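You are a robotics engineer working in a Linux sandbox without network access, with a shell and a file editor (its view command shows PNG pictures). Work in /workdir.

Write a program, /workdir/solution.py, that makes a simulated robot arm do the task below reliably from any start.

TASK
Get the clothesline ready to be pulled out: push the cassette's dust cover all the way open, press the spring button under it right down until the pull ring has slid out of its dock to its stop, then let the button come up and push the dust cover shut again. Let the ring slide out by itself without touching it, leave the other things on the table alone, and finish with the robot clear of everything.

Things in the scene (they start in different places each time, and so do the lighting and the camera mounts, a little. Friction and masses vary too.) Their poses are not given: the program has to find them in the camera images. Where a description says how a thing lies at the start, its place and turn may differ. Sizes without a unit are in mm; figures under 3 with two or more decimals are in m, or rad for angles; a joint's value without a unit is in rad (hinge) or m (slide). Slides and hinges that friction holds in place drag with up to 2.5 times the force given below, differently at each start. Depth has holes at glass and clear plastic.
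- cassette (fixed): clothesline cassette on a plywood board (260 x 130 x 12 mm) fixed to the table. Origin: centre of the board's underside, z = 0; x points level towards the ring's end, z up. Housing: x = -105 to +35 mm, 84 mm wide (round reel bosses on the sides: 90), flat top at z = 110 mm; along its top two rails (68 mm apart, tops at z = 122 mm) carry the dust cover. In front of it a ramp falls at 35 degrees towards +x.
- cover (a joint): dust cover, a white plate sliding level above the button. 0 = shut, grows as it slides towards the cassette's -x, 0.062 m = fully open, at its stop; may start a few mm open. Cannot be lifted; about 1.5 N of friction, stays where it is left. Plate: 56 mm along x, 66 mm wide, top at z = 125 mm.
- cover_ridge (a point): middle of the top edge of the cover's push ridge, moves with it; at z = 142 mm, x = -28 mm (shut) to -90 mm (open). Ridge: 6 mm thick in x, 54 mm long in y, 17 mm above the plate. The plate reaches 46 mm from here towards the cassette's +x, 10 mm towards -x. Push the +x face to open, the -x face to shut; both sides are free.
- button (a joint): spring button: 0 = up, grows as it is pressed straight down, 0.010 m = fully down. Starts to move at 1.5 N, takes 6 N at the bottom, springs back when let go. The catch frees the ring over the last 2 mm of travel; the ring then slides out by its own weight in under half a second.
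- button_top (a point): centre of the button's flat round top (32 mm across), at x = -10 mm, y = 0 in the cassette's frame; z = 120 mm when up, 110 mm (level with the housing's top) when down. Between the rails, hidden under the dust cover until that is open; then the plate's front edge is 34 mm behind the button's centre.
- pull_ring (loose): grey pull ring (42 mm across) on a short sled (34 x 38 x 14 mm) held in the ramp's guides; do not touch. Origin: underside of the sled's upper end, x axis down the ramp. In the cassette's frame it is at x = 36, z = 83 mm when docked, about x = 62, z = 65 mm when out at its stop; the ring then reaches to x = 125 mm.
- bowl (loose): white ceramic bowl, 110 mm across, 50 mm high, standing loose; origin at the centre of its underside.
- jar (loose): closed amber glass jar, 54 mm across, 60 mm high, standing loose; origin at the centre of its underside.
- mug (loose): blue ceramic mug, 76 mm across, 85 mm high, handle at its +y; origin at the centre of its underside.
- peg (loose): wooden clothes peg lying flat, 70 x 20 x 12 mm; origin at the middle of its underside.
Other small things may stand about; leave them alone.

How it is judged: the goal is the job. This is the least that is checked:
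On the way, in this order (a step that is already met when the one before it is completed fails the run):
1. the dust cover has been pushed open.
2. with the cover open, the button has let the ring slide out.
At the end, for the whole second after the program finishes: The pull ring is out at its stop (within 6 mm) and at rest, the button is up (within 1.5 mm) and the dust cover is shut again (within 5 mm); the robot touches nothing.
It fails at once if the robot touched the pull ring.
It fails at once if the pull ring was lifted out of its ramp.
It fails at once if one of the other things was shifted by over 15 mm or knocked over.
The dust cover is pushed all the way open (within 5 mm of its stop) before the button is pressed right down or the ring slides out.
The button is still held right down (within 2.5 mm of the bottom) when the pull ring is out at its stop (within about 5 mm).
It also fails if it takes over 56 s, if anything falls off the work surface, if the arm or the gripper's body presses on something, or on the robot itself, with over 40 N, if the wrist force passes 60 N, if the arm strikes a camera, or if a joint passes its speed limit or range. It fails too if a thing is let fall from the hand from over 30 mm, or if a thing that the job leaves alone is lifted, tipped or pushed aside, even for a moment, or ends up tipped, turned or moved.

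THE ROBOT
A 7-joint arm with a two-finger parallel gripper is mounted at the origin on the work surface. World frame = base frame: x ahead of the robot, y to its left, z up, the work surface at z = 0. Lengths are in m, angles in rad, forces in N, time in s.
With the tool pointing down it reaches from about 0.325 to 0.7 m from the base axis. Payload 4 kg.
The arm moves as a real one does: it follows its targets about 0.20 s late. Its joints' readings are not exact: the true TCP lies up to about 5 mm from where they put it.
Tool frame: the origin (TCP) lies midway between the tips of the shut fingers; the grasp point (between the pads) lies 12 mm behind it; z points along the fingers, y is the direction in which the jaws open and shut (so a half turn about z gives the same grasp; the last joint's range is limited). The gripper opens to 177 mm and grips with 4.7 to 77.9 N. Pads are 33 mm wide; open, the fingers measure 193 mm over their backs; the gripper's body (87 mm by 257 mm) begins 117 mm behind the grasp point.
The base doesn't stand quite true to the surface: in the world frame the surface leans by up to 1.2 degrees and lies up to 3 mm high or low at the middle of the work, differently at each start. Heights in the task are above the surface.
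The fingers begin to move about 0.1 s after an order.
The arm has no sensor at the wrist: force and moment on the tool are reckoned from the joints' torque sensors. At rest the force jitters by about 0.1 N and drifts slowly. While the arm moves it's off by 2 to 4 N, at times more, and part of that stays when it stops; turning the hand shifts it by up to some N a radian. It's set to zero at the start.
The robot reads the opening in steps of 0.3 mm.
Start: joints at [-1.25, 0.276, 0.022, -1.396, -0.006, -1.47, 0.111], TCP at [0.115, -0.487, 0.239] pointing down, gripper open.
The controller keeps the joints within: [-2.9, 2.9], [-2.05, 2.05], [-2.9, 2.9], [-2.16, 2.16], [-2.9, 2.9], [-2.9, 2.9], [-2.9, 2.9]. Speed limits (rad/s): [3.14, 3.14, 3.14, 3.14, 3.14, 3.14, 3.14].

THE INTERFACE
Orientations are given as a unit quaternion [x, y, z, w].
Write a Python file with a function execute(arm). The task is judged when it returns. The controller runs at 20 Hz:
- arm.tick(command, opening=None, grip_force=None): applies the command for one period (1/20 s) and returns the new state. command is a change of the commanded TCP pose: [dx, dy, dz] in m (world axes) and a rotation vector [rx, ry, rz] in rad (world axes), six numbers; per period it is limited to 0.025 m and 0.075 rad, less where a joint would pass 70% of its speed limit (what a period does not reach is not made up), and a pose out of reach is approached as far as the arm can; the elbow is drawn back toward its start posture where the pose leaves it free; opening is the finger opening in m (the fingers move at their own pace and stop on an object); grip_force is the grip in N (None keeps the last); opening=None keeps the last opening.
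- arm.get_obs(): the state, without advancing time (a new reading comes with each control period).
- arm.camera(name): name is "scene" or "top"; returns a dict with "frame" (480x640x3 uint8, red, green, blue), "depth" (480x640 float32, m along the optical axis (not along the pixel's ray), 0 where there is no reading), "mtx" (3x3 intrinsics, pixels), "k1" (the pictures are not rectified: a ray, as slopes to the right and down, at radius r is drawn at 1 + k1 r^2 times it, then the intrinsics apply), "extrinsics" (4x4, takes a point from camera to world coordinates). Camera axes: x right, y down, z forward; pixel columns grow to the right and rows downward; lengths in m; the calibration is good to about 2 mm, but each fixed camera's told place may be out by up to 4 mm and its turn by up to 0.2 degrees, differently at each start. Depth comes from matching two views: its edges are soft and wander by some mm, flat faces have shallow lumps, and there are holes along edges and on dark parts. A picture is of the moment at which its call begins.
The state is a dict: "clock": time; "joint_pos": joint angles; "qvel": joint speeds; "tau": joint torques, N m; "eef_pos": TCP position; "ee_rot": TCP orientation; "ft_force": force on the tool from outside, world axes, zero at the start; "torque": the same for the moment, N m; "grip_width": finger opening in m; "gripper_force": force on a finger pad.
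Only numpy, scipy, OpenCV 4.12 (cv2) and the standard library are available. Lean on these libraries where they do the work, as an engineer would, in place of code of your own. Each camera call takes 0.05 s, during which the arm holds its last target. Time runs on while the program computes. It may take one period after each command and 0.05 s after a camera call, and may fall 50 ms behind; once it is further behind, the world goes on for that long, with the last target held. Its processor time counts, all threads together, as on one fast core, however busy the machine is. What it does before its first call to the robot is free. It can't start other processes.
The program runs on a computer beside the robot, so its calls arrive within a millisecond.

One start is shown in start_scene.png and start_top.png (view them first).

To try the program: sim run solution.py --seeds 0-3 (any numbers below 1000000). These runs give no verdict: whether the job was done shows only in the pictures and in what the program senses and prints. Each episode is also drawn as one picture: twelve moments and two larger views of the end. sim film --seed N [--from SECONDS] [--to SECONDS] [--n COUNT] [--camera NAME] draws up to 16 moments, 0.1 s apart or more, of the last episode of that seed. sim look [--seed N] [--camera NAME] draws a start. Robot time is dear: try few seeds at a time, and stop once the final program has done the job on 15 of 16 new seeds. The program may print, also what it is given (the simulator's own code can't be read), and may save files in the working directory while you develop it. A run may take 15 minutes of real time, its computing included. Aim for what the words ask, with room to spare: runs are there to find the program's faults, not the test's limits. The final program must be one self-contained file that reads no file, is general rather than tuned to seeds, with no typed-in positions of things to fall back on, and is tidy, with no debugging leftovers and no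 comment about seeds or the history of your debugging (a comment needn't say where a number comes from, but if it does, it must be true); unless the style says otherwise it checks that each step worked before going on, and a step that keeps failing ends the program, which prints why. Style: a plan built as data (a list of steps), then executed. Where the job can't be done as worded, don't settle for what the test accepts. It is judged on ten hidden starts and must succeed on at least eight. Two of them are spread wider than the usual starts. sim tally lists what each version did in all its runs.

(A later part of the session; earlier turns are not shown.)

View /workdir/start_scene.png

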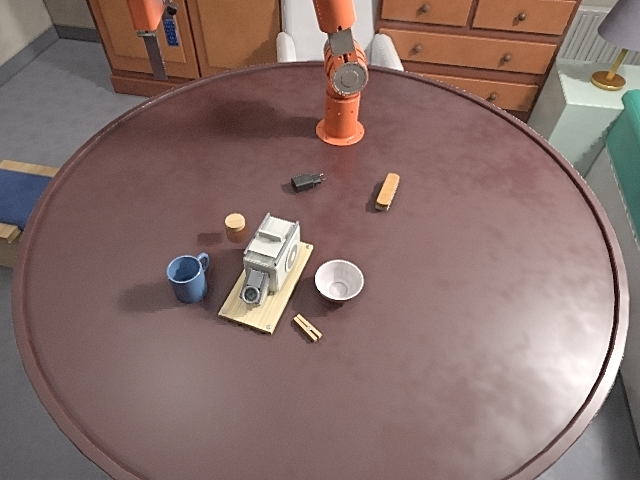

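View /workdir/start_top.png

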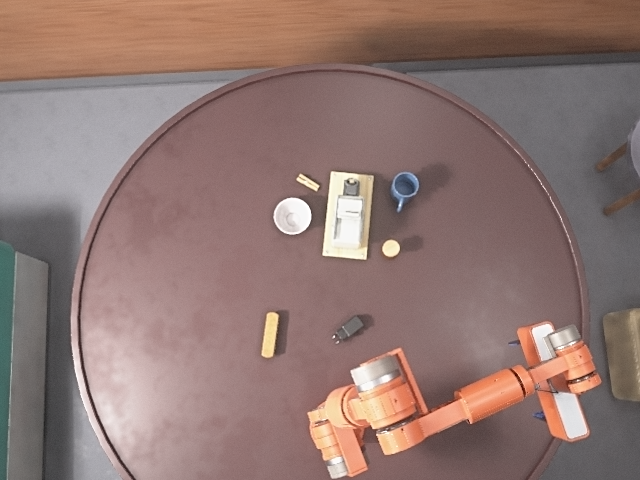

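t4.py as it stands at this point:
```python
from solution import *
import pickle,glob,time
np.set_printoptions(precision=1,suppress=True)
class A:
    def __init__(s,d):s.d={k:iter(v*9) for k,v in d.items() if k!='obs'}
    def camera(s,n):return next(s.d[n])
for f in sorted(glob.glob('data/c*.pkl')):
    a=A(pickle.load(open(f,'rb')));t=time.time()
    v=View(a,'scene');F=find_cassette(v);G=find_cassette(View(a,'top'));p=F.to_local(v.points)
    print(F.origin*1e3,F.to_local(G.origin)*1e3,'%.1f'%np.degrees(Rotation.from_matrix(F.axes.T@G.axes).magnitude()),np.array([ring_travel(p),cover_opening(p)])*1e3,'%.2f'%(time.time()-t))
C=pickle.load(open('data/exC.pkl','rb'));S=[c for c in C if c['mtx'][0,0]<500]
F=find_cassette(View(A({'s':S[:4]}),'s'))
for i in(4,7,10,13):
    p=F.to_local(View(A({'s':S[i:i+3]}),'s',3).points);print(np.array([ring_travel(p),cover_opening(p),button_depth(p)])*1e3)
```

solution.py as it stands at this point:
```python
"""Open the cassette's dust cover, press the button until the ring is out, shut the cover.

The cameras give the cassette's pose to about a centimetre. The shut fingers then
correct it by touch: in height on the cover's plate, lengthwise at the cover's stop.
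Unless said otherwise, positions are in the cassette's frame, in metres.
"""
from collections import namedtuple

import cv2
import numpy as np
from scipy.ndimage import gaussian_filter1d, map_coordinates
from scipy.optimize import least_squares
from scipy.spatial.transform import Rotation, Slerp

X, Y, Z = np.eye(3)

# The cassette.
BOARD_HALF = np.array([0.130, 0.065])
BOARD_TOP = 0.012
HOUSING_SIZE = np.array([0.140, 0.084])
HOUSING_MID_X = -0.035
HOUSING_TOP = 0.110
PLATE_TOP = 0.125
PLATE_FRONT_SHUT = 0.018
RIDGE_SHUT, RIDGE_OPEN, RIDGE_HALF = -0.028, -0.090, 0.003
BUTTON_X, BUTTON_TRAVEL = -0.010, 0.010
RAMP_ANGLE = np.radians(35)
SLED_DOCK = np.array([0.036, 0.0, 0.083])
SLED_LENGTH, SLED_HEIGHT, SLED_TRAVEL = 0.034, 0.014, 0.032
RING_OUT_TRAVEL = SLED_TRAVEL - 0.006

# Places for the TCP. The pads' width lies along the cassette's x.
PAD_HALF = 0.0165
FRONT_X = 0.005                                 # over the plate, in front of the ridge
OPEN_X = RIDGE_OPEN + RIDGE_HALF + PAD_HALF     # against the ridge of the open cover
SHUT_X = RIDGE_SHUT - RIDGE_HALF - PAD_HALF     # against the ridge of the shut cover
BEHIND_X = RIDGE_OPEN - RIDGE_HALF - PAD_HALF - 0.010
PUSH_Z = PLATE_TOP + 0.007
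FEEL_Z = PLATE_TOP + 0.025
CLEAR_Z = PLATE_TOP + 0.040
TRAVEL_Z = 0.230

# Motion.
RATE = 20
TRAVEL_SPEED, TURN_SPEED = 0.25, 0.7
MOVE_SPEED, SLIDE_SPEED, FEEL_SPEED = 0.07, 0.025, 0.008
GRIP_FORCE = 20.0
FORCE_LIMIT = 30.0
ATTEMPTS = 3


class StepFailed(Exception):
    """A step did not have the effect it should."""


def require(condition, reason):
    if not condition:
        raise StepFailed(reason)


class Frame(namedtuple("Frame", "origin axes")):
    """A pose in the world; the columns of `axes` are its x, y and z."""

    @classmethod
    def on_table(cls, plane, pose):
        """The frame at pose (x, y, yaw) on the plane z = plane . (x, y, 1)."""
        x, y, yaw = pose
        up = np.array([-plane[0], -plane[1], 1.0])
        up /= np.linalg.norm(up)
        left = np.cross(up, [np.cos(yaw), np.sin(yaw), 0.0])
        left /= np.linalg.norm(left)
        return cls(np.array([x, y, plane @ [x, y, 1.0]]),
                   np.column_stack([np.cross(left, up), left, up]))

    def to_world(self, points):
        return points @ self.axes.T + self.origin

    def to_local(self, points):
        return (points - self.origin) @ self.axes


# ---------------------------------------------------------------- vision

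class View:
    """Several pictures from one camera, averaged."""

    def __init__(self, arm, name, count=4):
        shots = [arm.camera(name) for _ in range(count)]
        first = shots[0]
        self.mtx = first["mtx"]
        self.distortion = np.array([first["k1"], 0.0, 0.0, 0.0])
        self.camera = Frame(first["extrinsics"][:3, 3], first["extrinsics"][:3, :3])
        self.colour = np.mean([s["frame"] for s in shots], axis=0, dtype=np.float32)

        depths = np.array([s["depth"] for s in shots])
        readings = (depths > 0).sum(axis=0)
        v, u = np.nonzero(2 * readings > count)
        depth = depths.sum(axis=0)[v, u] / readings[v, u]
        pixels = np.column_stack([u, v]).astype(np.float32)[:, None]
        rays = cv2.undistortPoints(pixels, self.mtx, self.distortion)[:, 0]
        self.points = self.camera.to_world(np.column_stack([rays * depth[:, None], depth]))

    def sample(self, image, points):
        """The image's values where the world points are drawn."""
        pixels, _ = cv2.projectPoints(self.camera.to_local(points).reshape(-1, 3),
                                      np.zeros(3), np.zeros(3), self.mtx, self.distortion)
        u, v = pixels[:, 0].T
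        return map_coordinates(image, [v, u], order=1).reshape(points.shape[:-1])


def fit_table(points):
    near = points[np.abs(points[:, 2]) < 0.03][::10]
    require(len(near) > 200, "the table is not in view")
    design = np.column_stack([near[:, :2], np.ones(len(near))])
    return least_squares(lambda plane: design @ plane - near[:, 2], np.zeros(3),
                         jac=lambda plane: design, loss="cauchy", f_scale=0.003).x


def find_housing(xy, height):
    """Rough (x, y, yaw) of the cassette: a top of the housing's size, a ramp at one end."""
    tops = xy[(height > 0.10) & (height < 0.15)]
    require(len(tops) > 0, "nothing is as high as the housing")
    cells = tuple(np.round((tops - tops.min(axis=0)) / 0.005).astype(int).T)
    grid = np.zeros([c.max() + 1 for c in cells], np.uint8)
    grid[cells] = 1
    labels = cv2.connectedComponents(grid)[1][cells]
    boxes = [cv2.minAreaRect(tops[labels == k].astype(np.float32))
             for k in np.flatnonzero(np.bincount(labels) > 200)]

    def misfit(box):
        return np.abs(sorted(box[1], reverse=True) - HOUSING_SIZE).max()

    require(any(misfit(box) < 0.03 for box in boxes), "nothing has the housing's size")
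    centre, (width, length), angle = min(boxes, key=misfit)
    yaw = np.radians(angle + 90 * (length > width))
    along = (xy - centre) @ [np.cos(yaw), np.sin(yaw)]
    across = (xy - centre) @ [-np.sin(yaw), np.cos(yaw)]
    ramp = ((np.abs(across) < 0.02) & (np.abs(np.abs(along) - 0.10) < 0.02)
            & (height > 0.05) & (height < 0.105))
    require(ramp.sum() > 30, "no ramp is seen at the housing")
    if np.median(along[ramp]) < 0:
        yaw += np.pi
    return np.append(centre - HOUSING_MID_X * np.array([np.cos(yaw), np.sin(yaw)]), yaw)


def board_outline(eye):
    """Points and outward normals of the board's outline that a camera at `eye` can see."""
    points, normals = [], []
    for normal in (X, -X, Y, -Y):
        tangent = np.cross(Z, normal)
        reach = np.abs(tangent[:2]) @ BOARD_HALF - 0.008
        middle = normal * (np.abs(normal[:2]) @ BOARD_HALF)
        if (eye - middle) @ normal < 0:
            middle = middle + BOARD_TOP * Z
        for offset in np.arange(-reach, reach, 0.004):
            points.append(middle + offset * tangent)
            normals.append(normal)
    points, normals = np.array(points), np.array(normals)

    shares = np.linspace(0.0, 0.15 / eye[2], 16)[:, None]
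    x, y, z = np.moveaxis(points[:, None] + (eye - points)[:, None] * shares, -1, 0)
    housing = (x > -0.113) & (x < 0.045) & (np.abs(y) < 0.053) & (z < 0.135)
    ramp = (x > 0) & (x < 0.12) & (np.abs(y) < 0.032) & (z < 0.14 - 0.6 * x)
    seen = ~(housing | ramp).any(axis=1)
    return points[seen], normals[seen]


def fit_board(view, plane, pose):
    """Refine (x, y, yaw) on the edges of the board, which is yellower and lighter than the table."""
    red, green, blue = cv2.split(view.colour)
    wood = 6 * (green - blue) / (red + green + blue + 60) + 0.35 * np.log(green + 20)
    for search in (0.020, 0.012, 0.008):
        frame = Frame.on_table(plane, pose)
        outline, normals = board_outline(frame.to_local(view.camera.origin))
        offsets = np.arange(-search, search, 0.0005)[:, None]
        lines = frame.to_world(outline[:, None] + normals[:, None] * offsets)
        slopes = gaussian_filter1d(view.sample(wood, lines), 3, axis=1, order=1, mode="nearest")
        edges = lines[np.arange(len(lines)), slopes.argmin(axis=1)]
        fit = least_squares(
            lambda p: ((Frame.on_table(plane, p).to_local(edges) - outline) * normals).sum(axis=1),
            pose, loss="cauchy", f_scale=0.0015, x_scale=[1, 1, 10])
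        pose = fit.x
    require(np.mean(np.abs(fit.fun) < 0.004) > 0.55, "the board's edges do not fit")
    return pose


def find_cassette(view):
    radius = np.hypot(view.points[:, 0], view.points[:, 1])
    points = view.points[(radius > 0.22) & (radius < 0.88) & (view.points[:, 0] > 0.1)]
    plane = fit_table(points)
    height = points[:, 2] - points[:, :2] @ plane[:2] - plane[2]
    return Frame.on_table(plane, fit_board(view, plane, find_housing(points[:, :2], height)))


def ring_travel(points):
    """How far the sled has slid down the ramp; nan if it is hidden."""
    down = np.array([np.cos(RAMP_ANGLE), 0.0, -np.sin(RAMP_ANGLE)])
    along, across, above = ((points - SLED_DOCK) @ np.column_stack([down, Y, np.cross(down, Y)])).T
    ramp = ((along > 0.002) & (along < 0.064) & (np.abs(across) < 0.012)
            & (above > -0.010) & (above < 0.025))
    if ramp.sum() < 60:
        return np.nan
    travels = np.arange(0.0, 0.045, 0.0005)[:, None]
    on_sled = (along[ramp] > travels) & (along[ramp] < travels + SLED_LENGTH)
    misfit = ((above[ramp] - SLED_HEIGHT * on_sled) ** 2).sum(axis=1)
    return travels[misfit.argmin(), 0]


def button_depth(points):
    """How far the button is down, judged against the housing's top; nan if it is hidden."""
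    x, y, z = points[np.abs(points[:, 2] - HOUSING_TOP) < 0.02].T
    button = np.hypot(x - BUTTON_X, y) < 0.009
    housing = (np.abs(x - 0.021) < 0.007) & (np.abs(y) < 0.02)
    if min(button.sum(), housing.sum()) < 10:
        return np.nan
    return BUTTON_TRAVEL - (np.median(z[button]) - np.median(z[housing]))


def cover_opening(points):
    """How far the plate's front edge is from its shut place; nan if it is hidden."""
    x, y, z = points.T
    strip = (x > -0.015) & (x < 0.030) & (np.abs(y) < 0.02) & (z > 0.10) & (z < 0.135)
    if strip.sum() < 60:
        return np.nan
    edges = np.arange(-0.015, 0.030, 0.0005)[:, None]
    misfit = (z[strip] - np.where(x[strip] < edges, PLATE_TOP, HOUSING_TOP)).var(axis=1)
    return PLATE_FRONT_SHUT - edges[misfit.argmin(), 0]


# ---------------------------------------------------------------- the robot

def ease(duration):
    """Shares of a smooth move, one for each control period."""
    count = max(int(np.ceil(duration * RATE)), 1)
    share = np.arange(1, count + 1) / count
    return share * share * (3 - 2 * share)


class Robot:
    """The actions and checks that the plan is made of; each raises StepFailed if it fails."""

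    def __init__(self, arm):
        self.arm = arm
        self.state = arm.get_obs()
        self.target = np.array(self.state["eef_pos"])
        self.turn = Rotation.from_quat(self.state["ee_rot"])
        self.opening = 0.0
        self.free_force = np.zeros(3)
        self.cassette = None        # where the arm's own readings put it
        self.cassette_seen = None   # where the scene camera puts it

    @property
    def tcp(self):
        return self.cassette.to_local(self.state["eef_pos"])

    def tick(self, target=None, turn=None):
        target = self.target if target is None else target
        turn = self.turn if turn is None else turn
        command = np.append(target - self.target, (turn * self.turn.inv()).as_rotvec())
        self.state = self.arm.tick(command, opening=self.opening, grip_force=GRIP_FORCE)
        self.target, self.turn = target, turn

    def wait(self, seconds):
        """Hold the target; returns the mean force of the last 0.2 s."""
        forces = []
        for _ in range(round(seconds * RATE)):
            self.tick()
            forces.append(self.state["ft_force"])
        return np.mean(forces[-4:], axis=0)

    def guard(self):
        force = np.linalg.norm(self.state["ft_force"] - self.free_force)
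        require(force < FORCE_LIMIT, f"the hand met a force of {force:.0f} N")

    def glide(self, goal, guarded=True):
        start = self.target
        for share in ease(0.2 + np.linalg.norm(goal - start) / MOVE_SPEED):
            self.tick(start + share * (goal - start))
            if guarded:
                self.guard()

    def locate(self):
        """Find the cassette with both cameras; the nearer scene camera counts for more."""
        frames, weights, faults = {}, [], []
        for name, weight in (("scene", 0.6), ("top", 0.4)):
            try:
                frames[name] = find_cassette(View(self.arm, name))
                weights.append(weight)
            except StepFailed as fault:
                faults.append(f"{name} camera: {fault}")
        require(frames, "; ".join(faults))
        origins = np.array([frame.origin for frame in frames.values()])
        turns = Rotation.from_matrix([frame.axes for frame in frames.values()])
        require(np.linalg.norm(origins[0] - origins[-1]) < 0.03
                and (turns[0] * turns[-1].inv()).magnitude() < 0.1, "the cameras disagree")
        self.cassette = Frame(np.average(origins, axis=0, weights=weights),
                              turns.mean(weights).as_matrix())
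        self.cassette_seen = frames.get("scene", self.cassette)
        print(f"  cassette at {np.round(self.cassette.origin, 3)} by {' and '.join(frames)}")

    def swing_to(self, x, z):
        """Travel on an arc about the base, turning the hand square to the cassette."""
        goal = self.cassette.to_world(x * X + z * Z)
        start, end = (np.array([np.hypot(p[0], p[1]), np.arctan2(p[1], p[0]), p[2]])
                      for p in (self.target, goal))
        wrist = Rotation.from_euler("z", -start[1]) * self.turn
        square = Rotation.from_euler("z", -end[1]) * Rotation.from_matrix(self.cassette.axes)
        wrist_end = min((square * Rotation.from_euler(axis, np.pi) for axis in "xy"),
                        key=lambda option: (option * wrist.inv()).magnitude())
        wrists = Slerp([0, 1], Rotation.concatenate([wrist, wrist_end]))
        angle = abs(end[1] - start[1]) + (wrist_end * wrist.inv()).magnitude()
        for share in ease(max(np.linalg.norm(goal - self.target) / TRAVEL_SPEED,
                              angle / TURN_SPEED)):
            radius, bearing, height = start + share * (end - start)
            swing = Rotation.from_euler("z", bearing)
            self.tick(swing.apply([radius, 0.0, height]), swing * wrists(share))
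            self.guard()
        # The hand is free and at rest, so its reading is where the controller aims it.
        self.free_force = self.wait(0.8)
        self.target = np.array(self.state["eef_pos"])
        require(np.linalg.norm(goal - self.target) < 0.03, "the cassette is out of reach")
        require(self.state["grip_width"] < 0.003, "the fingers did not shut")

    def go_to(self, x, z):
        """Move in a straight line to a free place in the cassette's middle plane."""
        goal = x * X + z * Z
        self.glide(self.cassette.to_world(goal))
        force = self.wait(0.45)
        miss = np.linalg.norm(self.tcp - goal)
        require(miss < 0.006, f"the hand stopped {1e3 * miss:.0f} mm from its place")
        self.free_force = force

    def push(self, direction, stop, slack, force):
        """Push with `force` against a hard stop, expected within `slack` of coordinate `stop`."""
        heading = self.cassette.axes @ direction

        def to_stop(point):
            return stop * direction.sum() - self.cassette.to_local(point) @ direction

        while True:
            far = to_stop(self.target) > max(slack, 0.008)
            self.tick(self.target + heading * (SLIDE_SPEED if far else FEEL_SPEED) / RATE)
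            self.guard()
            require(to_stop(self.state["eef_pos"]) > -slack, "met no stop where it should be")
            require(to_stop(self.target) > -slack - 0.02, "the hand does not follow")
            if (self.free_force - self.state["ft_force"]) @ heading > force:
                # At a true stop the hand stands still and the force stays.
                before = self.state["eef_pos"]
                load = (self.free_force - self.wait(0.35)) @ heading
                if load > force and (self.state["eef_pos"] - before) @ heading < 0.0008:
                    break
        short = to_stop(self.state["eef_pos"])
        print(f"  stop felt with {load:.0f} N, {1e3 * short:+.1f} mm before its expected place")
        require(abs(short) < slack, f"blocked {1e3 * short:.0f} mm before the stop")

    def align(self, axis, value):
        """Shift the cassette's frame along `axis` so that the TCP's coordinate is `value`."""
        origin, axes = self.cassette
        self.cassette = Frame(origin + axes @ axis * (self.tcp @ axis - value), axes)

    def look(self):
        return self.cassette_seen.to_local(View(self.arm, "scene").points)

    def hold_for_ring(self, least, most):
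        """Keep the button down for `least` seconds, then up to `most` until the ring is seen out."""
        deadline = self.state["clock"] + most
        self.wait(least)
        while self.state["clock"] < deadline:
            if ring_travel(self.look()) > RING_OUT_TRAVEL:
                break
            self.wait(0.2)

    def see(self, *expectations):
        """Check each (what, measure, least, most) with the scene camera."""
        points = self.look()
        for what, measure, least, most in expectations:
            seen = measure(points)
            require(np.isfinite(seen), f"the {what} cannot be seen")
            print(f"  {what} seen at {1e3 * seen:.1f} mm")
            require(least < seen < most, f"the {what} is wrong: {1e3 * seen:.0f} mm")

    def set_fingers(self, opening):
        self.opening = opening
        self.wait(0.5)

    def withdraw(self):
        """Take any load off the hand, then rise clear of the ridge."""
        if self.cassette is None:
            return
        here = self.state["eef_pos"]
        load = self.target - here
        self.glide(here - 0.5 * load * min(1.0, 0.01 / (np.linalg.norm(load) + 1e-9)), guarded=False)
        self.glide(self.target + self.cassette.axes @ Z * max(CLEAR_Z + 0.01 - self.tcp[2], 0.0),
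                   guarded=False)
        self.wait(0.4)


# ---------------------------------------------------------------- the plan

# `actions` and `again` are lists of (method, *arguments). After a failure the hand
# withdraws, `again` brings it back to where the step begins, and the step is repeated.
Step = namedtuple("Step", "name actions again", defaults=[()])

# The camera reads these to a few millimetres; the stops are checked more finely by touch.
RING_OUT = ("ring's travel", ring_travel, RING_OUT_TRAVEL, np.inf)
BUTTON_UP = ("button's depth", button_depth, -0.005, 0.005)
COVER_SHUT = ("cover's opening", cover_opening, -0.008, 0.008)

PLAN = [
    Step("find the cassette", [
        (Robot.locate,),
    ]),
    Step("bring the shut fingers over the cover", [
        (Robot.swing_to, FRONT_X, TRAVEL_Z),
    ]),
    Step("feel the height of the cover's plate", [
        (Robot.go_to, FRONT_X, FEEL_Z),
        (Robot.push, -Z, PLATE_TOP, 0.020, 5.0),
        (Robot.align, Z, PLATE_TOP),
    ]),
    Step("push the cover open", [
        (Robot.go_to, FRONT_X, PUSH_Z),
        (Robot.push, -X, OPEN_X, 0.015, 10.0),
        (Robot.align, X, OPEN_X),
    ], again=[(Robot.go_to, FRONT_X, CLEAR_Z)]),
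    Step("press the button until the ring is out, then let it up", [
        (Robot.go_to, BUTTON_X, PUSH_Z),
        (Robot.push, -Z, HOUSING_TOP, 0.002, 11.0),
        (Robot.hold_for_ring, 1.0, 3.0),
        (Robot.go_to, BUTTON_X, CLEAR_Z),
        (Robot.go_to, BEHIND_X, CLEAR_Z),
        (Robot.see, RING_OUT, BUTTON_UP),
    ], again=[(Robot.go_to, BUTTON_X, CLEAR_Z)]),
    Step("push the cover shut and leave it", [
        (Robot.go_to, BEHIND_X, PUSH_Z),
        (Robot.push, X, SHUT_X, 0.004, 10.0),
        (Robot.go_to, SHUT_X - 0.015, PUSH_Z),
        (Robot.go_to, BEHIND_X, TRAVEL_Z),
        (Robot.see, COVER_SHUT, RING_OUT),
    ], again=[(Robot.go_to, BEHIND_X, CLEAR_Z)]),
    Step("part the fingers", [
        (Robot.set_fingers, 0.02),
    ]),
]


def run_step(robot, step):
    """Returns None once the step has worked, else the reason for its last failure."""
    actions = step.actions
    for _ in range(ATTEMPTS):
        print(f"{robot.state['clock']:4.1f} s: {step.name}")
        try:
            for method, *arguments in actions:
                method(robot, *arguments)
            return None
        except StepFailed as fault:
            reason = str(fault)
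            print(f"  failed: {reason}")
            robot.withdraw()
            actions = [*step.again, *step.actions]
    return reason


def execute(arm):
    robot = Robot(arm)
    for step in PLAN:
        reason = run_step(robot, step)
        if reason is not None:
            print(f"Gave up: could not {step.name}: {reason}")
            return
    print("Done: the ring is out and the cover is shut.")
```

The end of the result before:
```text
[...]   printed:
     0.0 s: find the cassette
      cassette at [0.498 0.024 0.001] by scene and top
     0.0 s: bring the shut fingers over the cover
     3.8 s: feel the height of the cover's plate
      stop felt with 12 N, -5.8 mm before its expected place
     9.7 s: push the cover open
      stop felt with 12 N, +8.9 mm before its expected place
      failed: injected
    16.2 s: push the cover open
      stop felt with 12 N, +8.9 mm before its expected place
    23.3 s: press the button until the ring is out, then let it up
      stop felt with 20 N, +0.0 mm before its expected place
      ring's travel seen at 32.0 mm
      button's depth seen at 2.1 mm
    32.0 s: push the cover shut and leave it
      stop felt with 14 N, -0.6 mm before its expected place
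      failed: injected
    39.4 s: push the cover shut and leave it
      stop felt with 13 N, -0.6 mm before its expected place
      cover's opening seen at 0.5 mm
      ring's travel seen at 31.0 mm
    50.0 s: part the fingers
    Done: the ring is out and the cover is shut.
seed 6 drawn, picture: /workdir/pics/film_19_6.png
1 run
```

```bash
cd /workdir; sim run solution.py --seeds 100-107 > r1.txt; grep -vE '^ +[0-9.]+ s:|printed|drawn' r1.txt | sed 's/(forces.*limit)//; s/before its expected place//'
```

```text
seed 100: ran (36.51 s, 0.06 s of it while the program computed)
  peaks : {'wrist_N': 21.42, 'joint_speed': 0.17}
      cassette at [0.533 0.066 0.003] by scene and top
      stop felt with 10 N, -3.4 mm 
      stop felt with 13 N, -2.3 mm 
      stop felt with 18 N, +0.1 mm 
      ring's travel seen at 31.0 mm
      button's depth seen at 0.6 mm
      stop felt with 12 N, -0.8 mm 
      cover's opening seen at 3.0 mm
      ring's travel seen at 30.5 mm
    Done: the ring is out and the cover is shut.
seed 101: ran (34.85 s, 0.1 s of it while the program computed)
  peaks : {'wrist_N': 16.97, 'joint_speed': 0.19}
      cassette at [ 0.627 -0.05  -0.002] by scene and top
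      stop felt with 11 N, +1.8 mm 
      stop felt with 13 N, +0.9 mm 
      stop felt with 17 N, +0.1 mm 
      ring's travel seen at 32.5 mm
      button's depth seen at 1.9 mm
      stop felt with 14 N, -0.7 mm 
      cover's opening seen at 4.0 mm
      ring's travel seen at 31.5 mm
    Done: the ring is out and the cover is shut.
seed 102: ran (34.82 s, 0.07 s of it while the program computed)
  peaks : {'wrist_N': 21.19, 'joint_speed': 0.2}
      cassette at [ 0.467 -0.055  0.003] by scene and top
      stop felt with 14 N, -5.6 mm 
      stop felt with 13 N, +0.4 mm 
      stop felt with 20 N, +0.1 mm 
      ring's travel seen at 31.5 mm
      button's depth seen at -0.6 mm
      stop felt with 13 N, -0.6 mm 
      cover's opening seen at 3.0 mm
      ring's travel seen at 32.0 mm
    Done: the ring is out and the cover is shut.
seed 103: ran (35.55 s)
  peaks : {'wrist_N': 18.52, 'joint_speed': 0.16}
      cassette at [ 0.49  -0.212 -0.006] by scene and top
      stop felt with 12 N, +2.8 mm 
      stop felt with 12 N, +2.5 mm 
      stop felt with 18 N, +0.1 mm 
      ring's travel seen at 30.5 mm
      button's depth seen at -0.7 mm
      stop felt with 13 N, -0.8 mm 
      cover's opening seen at 7.0 mm
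      ring's travel seen at 30.5 mm
    Done: the ring is out and the cover is shut.
seed 104: ran (35.08 s, 0.08 s of it while the program computed)
  peaks : {'wrist_N': 19.53, 'joint_speed': 0.19}
      cassette at [ 0.547  0.069 -0.004] by scene and top
      stop felt with 12 N, +3.7 mm 
      stop felt with 12 N, +0.4 mm 
      stop felt with 17 N, +0.1 mm 
      ring's travel seen at 31.5 mm
      button's depth seen at 0.8 mm
      stop felt with 12 N, -0.8 mm 
      cover's opening seen at 4.0 mm
      ring's travel seen at 31.5 mm
    Done: the ring is out and the cover is shut.
seed 105: ran (35.53 s, 0.13 s of it while the program computed)
  peaks : {'wrist_N': 21.19, 'joint_speed': 0.2}
      cassette at [0.536 0.141 0.005] by scene and top
      stop felt with 11 N, -2.7 mm 
      stop felt with 13 N, +1.2 mm 
      stop felt with 19 N, +0.0 mm 
      ring's travel seen at 30.5 mm
      button's depth seen at 2.4 mm
      stop felt with 13 N, -0.7 mm 
      cover's opening seen at 2.0 mm
      ring's travel seen at 31.0 mm
    Done: the ring is out and the cover is shut.
seed 106: ran (33.75 s)
  peaks : {'wrist_N': 19.27, 'joint_speed': 0.17}
      cassette at [ 0.551 -0.211 -0.005] by scene and top
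      stop felt with 12 N, +1.8 mm 
      stop felt with 11 N, +2.9 mm 
      stop felt with 19 N, +0.0 mm 
      ring's travel seen at 31.5 mm
      button's depth seen at 0.1 mm
      stop felt with 12 N, -0.6 mm 
      cover's opening seen at 3.5 mm
      ring's travel seen at 31.0 mm
    Done: the ring is out and the cover is shut.
seed 107: ran (34.57 s, 0.07 s of it while the program computed)
  peaks : {'wrist_N': 18.46, 'joint_speed': 0.17}
      cassette at [ 0.624 -0.101 -0.004] by scene and top
      stop felt with 10 N, +3.5 mm 
      stop felt with 11 N, +2.6 mm 
      stop felt with 17 N, -0.0 mm 
      ring's travel seen at 32.0 mm
      button's depth seen at 0.6 mm
      stop felt with 12 N, -0.7 mm 
      cover's opening seen at 4.5 mm
      ring's travel seen at 31.5 mm
    Done: the ring is out and the cover is shut.
8 run
```

```bash
cd /workdir; grep drawn r1.txt | head -4; cp solution.py dbg.py; cat >> dbg.py <<'E'
import pickle
_ex=execute
def execute(arm):
    d={'a':[arm.camera('scene') for _ in range(4)]}
    _ex(arm)
    d['b']=[arm.camera('scene') for _ in range(4)]
    pickle.dump(d,open('/workdir/data/d103.pkl','wb'))
E
sim run dbg.py --seeds 103 | tail -8; cat > t5.py <<'E'
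from solution import *
import pickle
class A:
    def __init__(s,v):s.v=iter(v*9)
    def camera(s,n):return next(s.v)
d=pickle.load(open('data/d103.pkl','rb'));F=find_cassette(View(A(d['a']),''));rows=[]
for k in'ab':
    v=View(A(d[k]),'');l=F.to_local(v.points);print(cover_opening(l))
    g=np.mgrid[-.06:.06:.0002,-.12:.06:.0002];P=np.stack([g[1],g[0],0*g[0]+.125],-1)
    im=np.stack([v.sample(v.colour[...,c],F.to_world(P)) for c in(2,1,0)],-1).astype(np.uint8).copy()
    for x in(.018,.011):cv2.line(im,(int((x+.12)/.0002),0),(int((x+.12)/.0002),200),(0,0,255) if x>.015 else(255,0,0))
    pr=np.full((600,900,3),255,np.uint8)
    for p in l[(abs(l[:,1])<.02)&(abs(l[:,0])<.14)]:cv2.circle(pr,(int((p[0]+.12)/.0002),int((.16-p[2])/.0002)),2,(200,0,0),-1)
    cv2.polylines(pr,[np.int32([((x+.12)/.0002,(.16-z)/.0002) for x,z in((-.031,.125),(-.031,.142),(-.025,.142),(-.025,.125),(.018,.125),(.018,.11),(.035,.11),(.035,.08))])],False,(0,0,255))
    rows.append(np.hstack([im[:600,:900],pr]))
cv2.imwrite('z.png',np.vstack(rows))
E
python3 t5.py
```

View /workdir/z.png

```text
seed 100 drawn, picture: /workdir/pics/film_27_100.png
seed 101 drawn, picture: /workdir/pics/film_27_101.png
seed 102 drawn, picture: /workdir/pics/film_27_102.png
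seed 103 drawn, picture: /workdir/pics/film_27_103.png
    23.6 s: push the cover shut and leave it
      stop felt with 12 N, -0.8 mm before its expected place
      cover's opening seen at 6.5 mm
      ring's travel seen at 30.5 mm
    33.4 s: part the fingers
    Done: the ring is out and the cover is shut.
seed 103 drawn, picture: /workdir/pics/film_28_103.png
1 run
0.006999999999999975
0.005499999999999974
```

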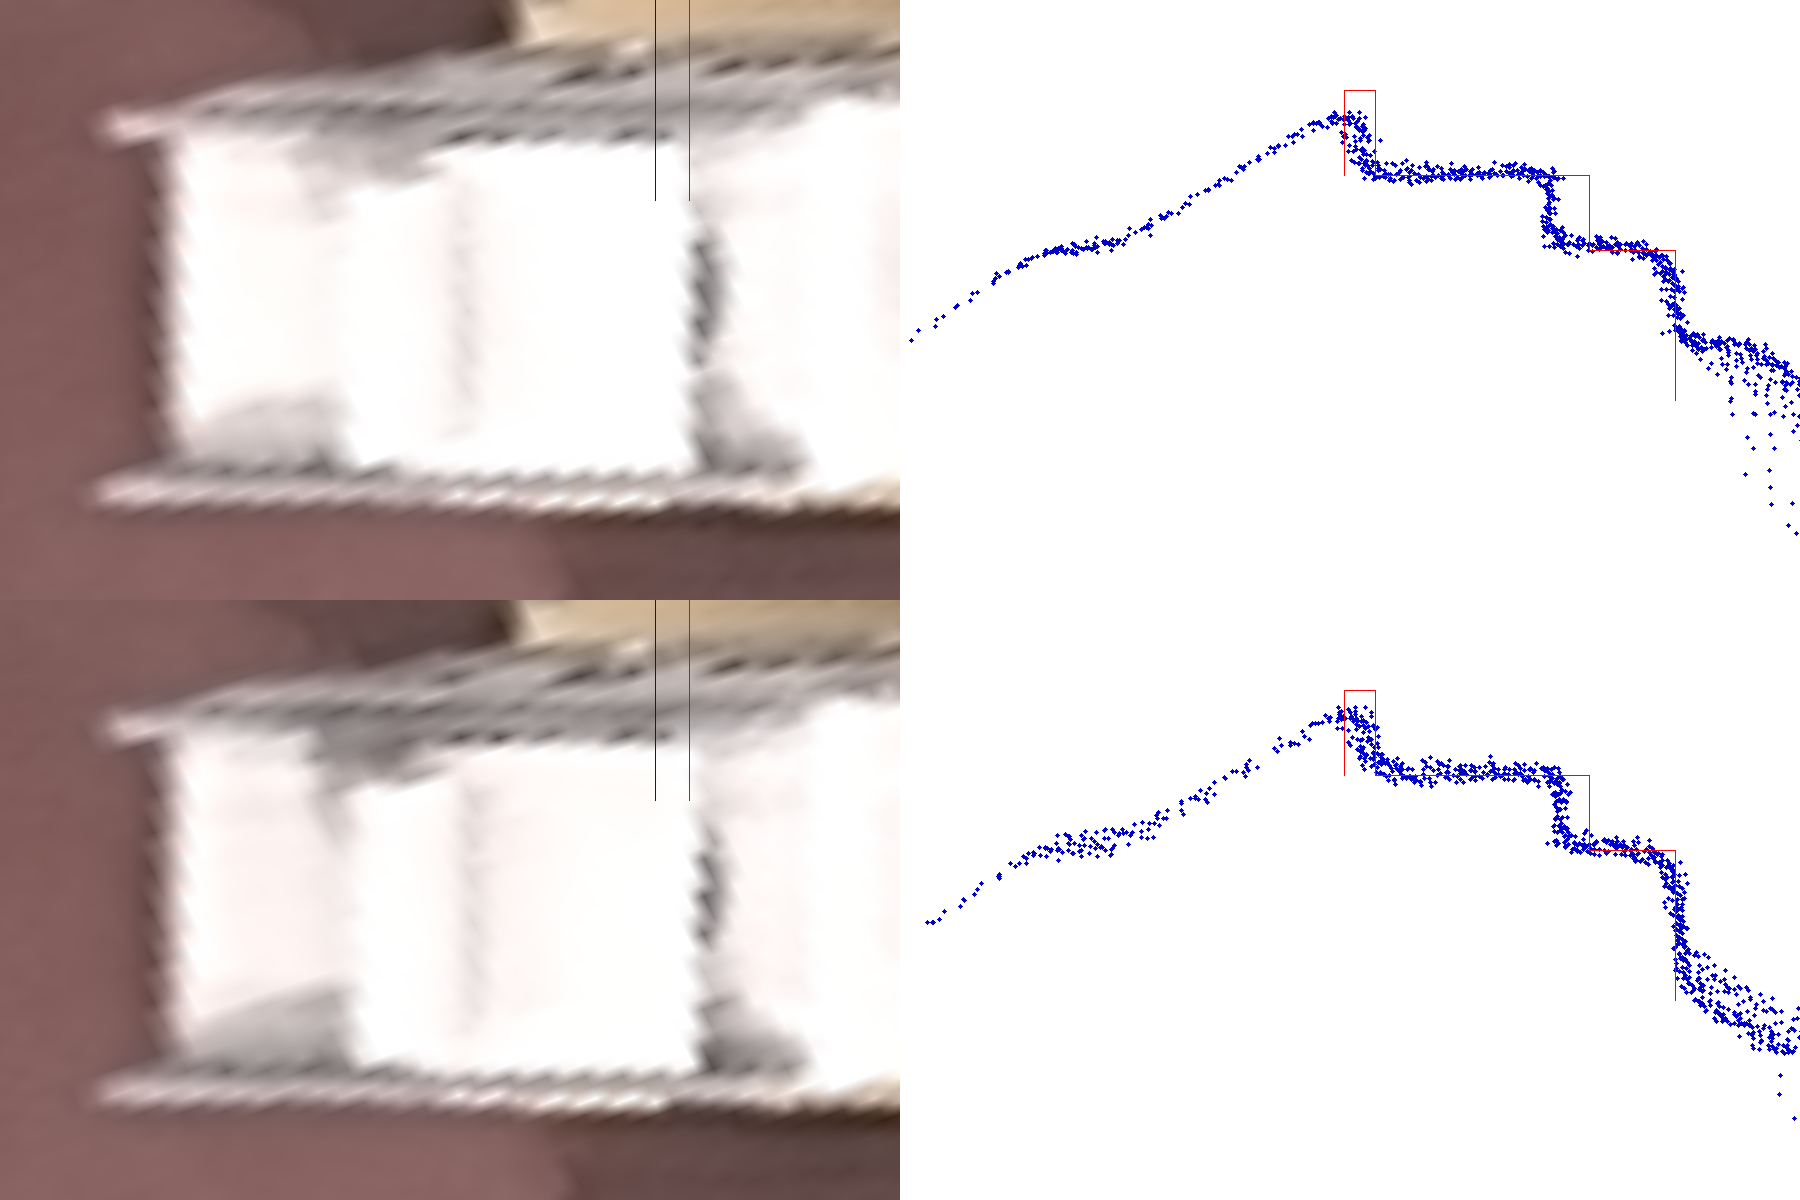

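```bash
cd /workdir; python3 - <<'E'
s=open('solution.py').read()
a=s.index('def cover_opening');b=s.index('# ---------------------------------------------------------------- the robot')
s=s[:a]+'''def cover_opening(points):
    """How far the ridge's front face is from its shut place; nan if it is hidden."""
    x, y, z = points.T
    ridge = ((x > RIDGE_OPEN - 0.01) & (x < RIDGE_SHUT + 0.02) & (np.abs(y) < 0.02)
             & (z > PLATE_TOP + 0.006) & (z < PLATE_TOP + 0.025))
    if ridge.sum() < 10:
        return np.nan
    return RIDGE_SHUT + RIDGE_HALF - np.percentile(x[ridge], 85)


'''+s[b:]
s=s.replace("PLATE_FRONT_SHUT = 0.018\n","")
s=s.replace("ATTEMPTS = 3\n","ATTEMPTS = 3\nLAST_RETRY_TIME = 43.0                          # s; a later one would not end in time\n")
s=s.replace("""            robot.withdraw()
""","""            robot.withdraw()
            if robot.state["clock"] > LAST_RETRY_TIME:
                break
""")
s=s.replace("# s; a later one would not end in time","# s; a later retry might overrun the time allowed")
open('solution.py','w').write(s)
E
python3 t4.py; python3 t5.py
```

```text
[638.5 -45.4  12.3] [ 1.   2.1 -2. ] 0.2 [3.5 1.9] 0.24
[540.2 -39.3  -4.7] [ 2.1 -6.  -0.3] 1.1 [5.  3.7] 0.24
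[630.8 115.3   1.2] [ 0.8 -4.2  0.1] 0.1 [3.5 3. ] 0.21
[602.5 127.9  -3.7] [ 1.4 11.6 -0.4] 0.7 [2.5 4.8] 0.29
[558.7 -29.9  -4.9] [ 6.5  0.6 10.2] 0.6 [2.  1.8] 0.25
[554.4 218.2   3.3] [-0.5 -1.3  4.7] 0.4 [4.  4.1] 0.19
[590.3 262.    3.9] [ 5.  -1.7 -1.6] 0.8 [ 2.5 -2.6] 0.20
[498.8  25.    0.8] [-0.3 -2.6 -0.4] 0.3 [6.5 3.2] 0.19
[550.6 168.9  -1.8] [-3.1  2.2  1.1] 0.5 [ 5.5 -0.9] 0.18
[ 527.  -114.5   -1.2] [ 3.5 -2.1  1.2] 0.8 [3.  6.1] 0.22
[487.5  70.7  -2.5] [-4.4 -3.2 -9.8] 0.4 [ 2.  -0.2] 0.24
[585.9 -87.4   2.2] [-1.7 -6.2  4.1] 0.4 [3.5 1.5] 0.23
[  4.  -14.3  -5.7]
[  4.5 -15.4  -1.3]
[34.   nan  4.2]
[34.5 -2.9 -4.2]
0.0024643235203104207
0.0011225116013868428
```

```bash
cd /workdir; sim run solution.py --seeds 2000-2015 > r2.txt; python3 - <<'E'
import re
t=open('r2.txt').read()
for b in re.split(r'(?m)^(?=seed \d+: )',t)[1:]:
    print(b.split('\n')[0][:24],re.search(r"wrist_N': ([\d.]+)",b)[1],re.search(r"\{.*\}",b)[0].count(':'),re.search(r'cassette at (.*)',b)[1],re.findall(r'N, ([-+\d.]+) mm',b),re.findall(r'seen at ([-\d.]+)',b),re.findall(r'failed.*|Gave.*|Done',b))
E
grep drawn r2.txt; sim tally
```

```text
seed 2000: ran (34.87 s, 19.01 2 [ 0.552  0.063 -0.002] by scene and top ['+3.0', '-1.7', '+0.1', '-0.6'] ['31.5', '1.7', '-3.0', '31.5'] ['Done']
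seed 2001: ran (36.22 s, 17.2 2 [ 0.476 -0.187  0.003] by scene and top ['-1.6', '+0.1', '+0.1', '-0.9'] ['30.0', '-1.6', '-1.4', '30.0'] ['Done']
seed 2002: ran (36.03 s, 20.31 2 [0.539 0.143 0.004] by scene and top ['-3.2', '+1.0', '-0.0', '-0.8'] ['31.0', '-1.0', '-1.2', '30.0'] ['Done']
seed 2003: ran (35.31 s, 17.62 2 [ 0.54   0.166 -0.003] by scene and top ['-0.9', '+1.5', '+0.0', '-0.6'] ['34.0', '1.6', '-1.4', '34.5'] ['Done']
seed 2004: ran (34.69 s, 17.53 2 [ 0.621 -0.187  0.001] by scene and top ['-0.7', '+3.7', '+0.0', '-0.7'] ['30.5', '1.3', '-2.5', '30.5'] ['Done']
seed 2005: ran (35.34 s, 18.94 2 [ 0.638  0.091 -0.001] by scene and top ['+2.5', '+1.1', '+0.0', '-0.6'] ['30.5', '1.1', '0.1', '31.5'] ['Done']
seed 2006: ran (36.35 s, 21.13 2 [0.559 0.095 0.   ] by scene and top ['-3.3', '-6.0', '+0.1', '-0.6'] ['33.5', '-0.7', '-2.8', '34.5'] ['Done']
seed 2007: ran (33.51 s, 17.72 2 [ 0.563 -0.112 -0.007] by scene and top ['+5.6', '+3.1', '+0.1', '-0.6'] ['30.0', '-0.5', '-2.3', '30.0'] ['Done']
seed 2008: ran (36.15 s) 19.38 2 [ 0.647  0.036 -0.005] by scene and top ['+1.6', '-4.6', '+0.0', '-0.8'] ['30.0', '-1.9', '-0.6', '29.5'] ['Done']
seed 2009: ran (34.73 s, 18.97 2 [0.52  0.163 0.001] by scene and top ['+0.6', '+5.2', '+0.0', '-0.7'] ['30.0', '-2.0', '-0.7', '30.0'] ['Done']
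seed 2010: ran (34.92 s, 19.38 2 [ 0.579  0.078 -0.004] by scene and top ['+1.4', '+2.1', '+0.0', '-0.7'] ['31.5', '1.3', '-1.6', '31.5'] ['Done']
seed 2011: ran (35.1 s) 17.52 2 [ 0.588 -0.189 -0.   ] by scene and top ['-3.0', '-2.9', '+0.1', '-0.7'] ['29.5', '3.2', '-0.8', '30.0'] ['Done']
seed 2012: ran (34.06 s, 13.87 2 [ 0.572 -0.213  0.004] by scene and top ['-2.7', '+4.0', '+0.0', '-0.6'] ['33.5', '-0.7', '-1.5', '32.5'] ['Done']
seed 2013: ran (35.6 s) 16.08 2 [ 0.663 -0.014 -0.   ] by scene and top ['-0.1', '+3.3', '+0.0', '-0.7'] ['32.0', '-0.2', '0.9', '32.5'] ['Done']
seed 2014: ran (34.98 s, 16.78 2 [0.61  0.077 0.001] by scene and top ['-0.8', '+2.9', '+0.0', '-0.7'] ['33.0', '-1.4', '-0.8', '32.5'] ['Done']
seed 2015: ran (35.85 s, 13.8 2 [ 0.566 -0.227  0.003] by scene and top ['-0.7', '+4.1', '+0.0', '-0.8'] ['30.0', '-1.3', '-0.6', '30.0'] ['Done']
seed 2000 drawn, picture: /workdir/pics/film_44_2000.png
seed 2001 drawn, picture: /workdir/pics/film_44_2001.png
seed 2002 drawn, picture: /workdir/pics/film_44_2002.png
seed 2003 drawn, picture: /workdir/pics/film_44_2003.png
seed 2004 drawn, picture: /workdir/pics/film_44_2004.png
seed 2005 drawn, picture: /workdir/pics/film_44_2005.png
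seed 2006 drawn, picture: /workdir/pics/film_44_2006.png
seed 2007 drawn, picture: /workdir/pics/film_44_2007.png
seed 2008 drawn, picture: /workdir/pics/film_44_2008.png
seed 2009 drawn, picture: /workdir/pics/film_44_2009.png
seed 2010 drawn, picture: /workdir/pics/film_44_2010.png
seed 2011 drawn, picture: /workdir/pics/film_44_2011.png
seed 2012 drawn, picture: /workdir/pics/film_44_2012.png
seed 2013 drawn, picture: /workdir/pics/film_44_2013.png
seed 2014 drawn, picture: /workdir/pics/film_44_2014.png
seed 2015 drawn, picture: /workdir/pics/film_44_2015.png
version 1, cap.py: 12 runs, on seeds 0-11; peak wrist force 1 N, highest fall 0 mm, largest shift of a thing to be left alone 0 mm
version 2, ex.py: 1 runs, on seeds 0; peak wrist force 24 N, highest fall 2 mm, largest shift of a thing to be left alone 0 mm
version 3, solution.py: 4 runs, on seeds 1-4; peak wrist force 22 N, highest fall 2 mm, largest shift of a thing to be left alone 0 mm
version 4, reach.py: 1 runs, on seeds 5; peak wrist force 2 N, highest fall 0 mm, largest shift of a thing to be left alone 0 mm
version 5, fault.py: 1 runs, on seeds 6; peak wrist force 24 N, highest fall 1 mm, largest shift of a thing to be left alone 0 mm
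version 6, solution.py: 8 runs, on seeds 100-107; peak wrist force 21 N, highest fall 2 mm, largest shift of a thing to be left alone 0 mm
version 7, dbg.py: 1 runs, on seeds 103; peak wrist force 17 N, highest fall 2 mm, largest shift of a thing to be left alone 0 mm
version 8, solution.py as it stands: 16 runs, on seeds 2000-2015; peak wrist force 21 N, highest fall 2 mm, largest shift of a thing to be left alone 0 mm
```

```bash
cd /workdir; python3 - <<'E'
import cv2,numpy as np
ims=[cv2.resize(cv2.imread(f'pics/film_44_{s}.png')[800:1080,730:1070],None,fx=1.4,fy=1.4,interpolation=cv2.INTER_CUBIC) for s in range(2000,2016)]
cv2.imwrite('z.png',np.vstack([np.hstack(ims[i:i+4]) for i in range(0,16,4)]))
E
mkdir -p dev; mv cap.py viz.py v2.py per.py t?.py ex.py rec.py fault.py reach.py dbg.py all_*.png r?.txt data dev/; grep -n '#' solution.py; ls
```

View /workdir/z.png

```text
17:# The cassette.
31:# Places for the TCP. The pads' width lies along the cassette's x.
33:FRONT_X = 0.005                                 # over the plate, in front of the ridge
34:OPEN_X = RIDGE_OPEN + RIDGE_HALF + PAD_HALF     # against the ridge of the open cover
35:SHUT_X = RIDGE_SHUT - RIDGE_HALF - PAD_HALF     # against the ridge of the shut cover
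42:# Motion.
49:LAST_RETRY_TIME = 43.0                          # s; a later retry might overrun the time allowed
82:# ---------------------------------------------------------------- vision
229:# ---------------------------------------------------------------- the robot
248:        self.cassette = None        # where the arm's own readings put it
249:        self.cassette_seen = None   # where the scene camera puts it
317:        # The hand is free and at rest, so its reading is where the controller aims it.
346:                # At a true stop the hand stands still and the force stays.
397:# ---------------------------------------------------------------- the plan
399:# `actions` and `again` are lists of (method, *arguments). After a failure the hand
400:# withdraws, `again` brings it back to where the step begins, and the step is repeated.
403:# The camera reads these to a few millimetres; the stops are checked more finely by touch.
dev
pics
solution.py
start_scene.png
start_top.png
z.png
```

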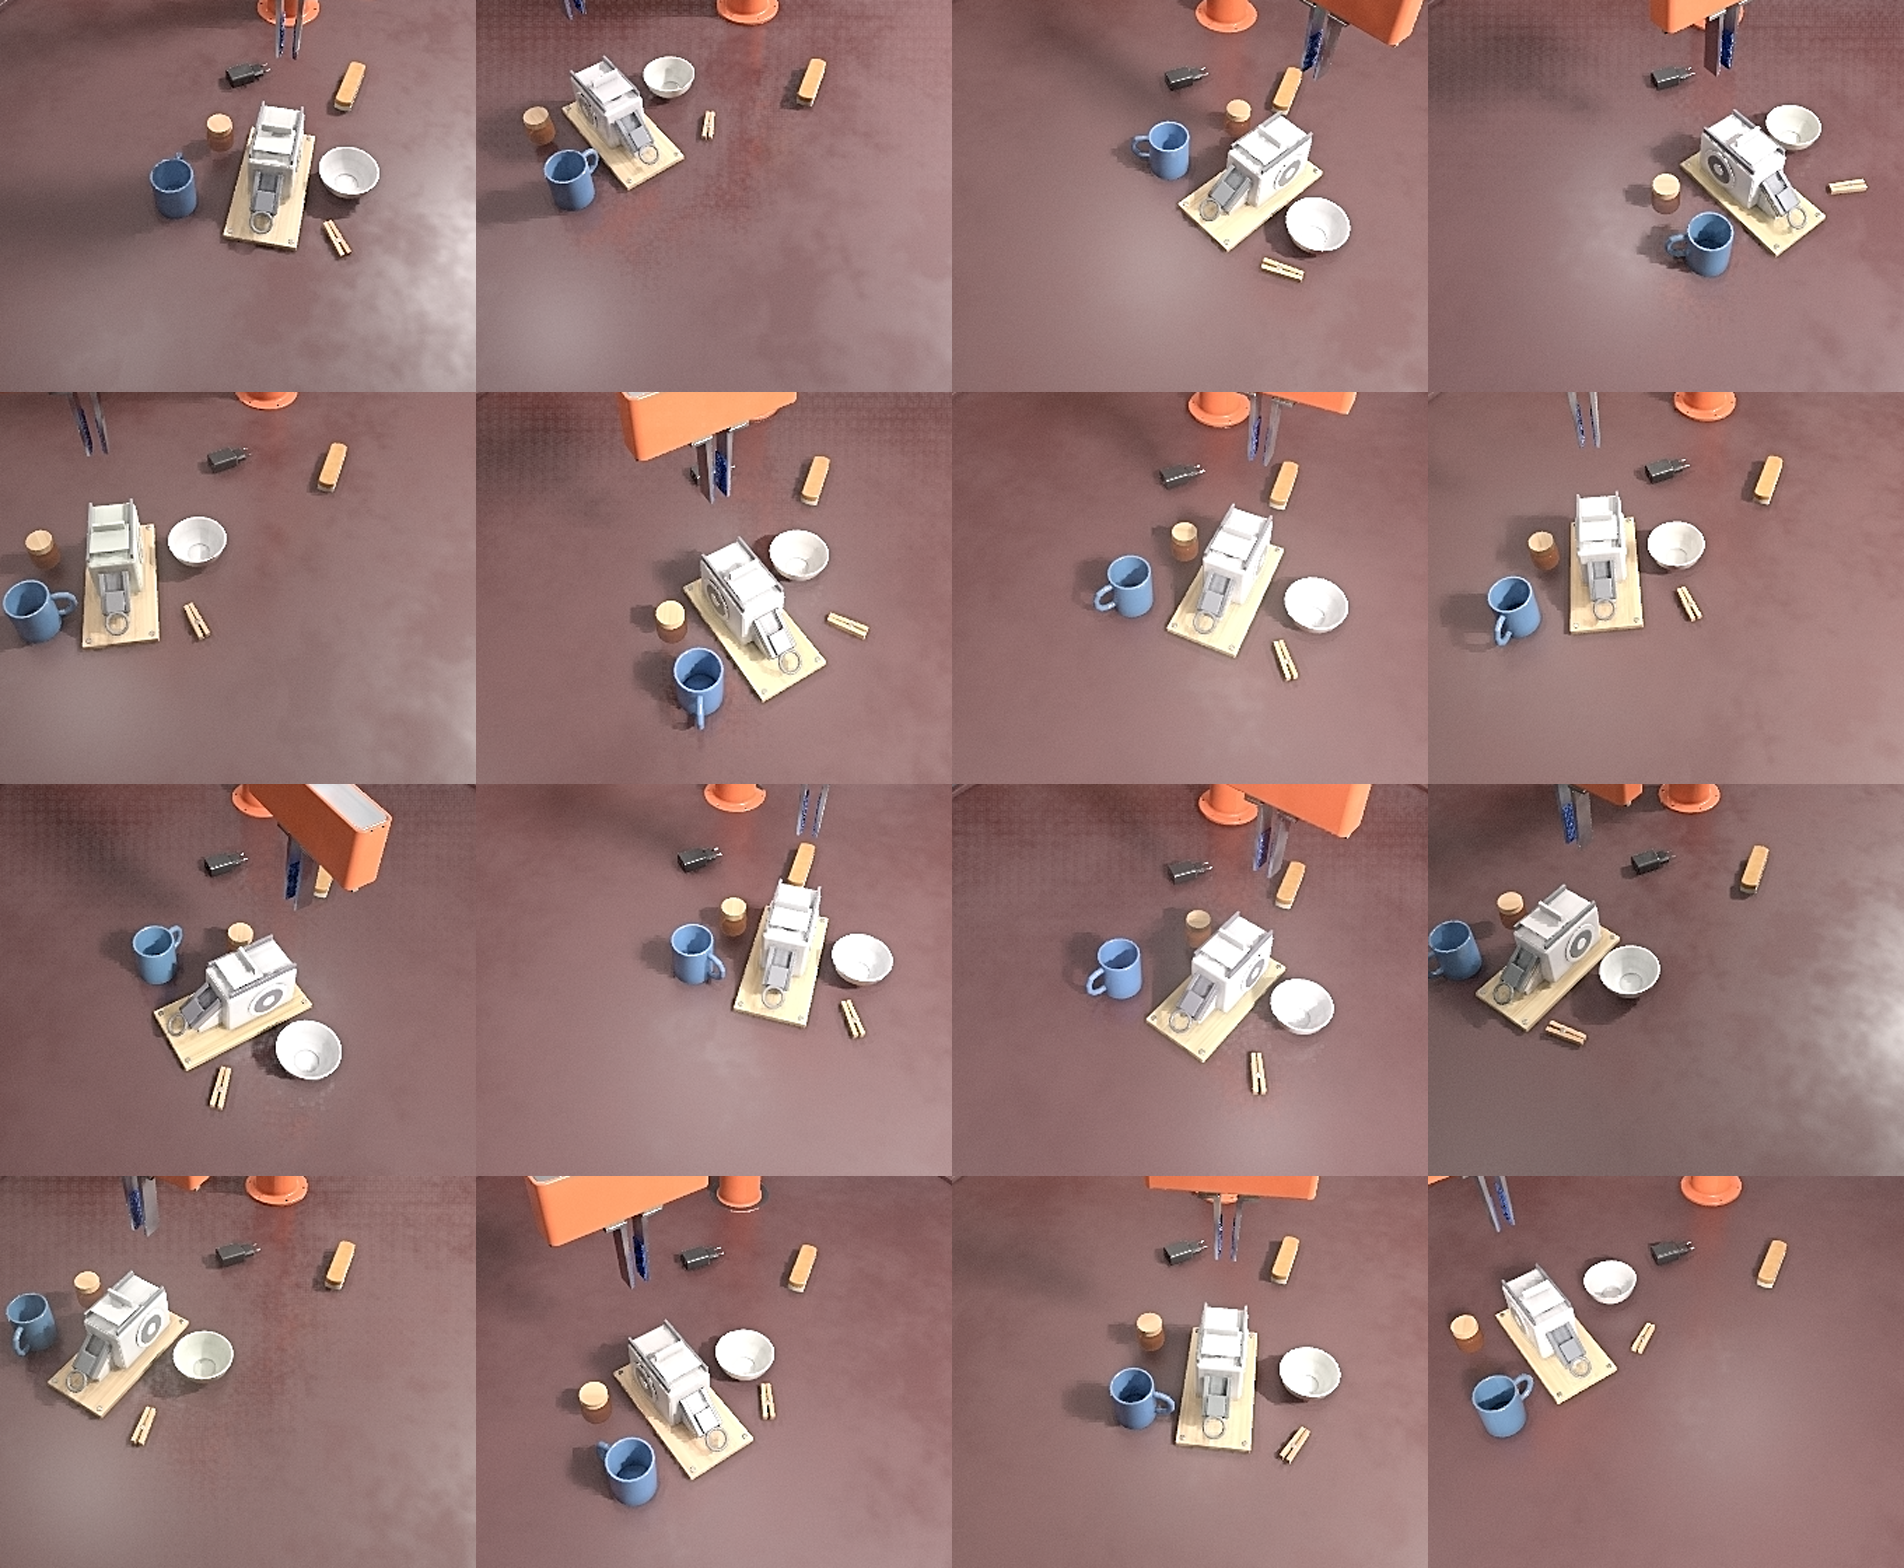

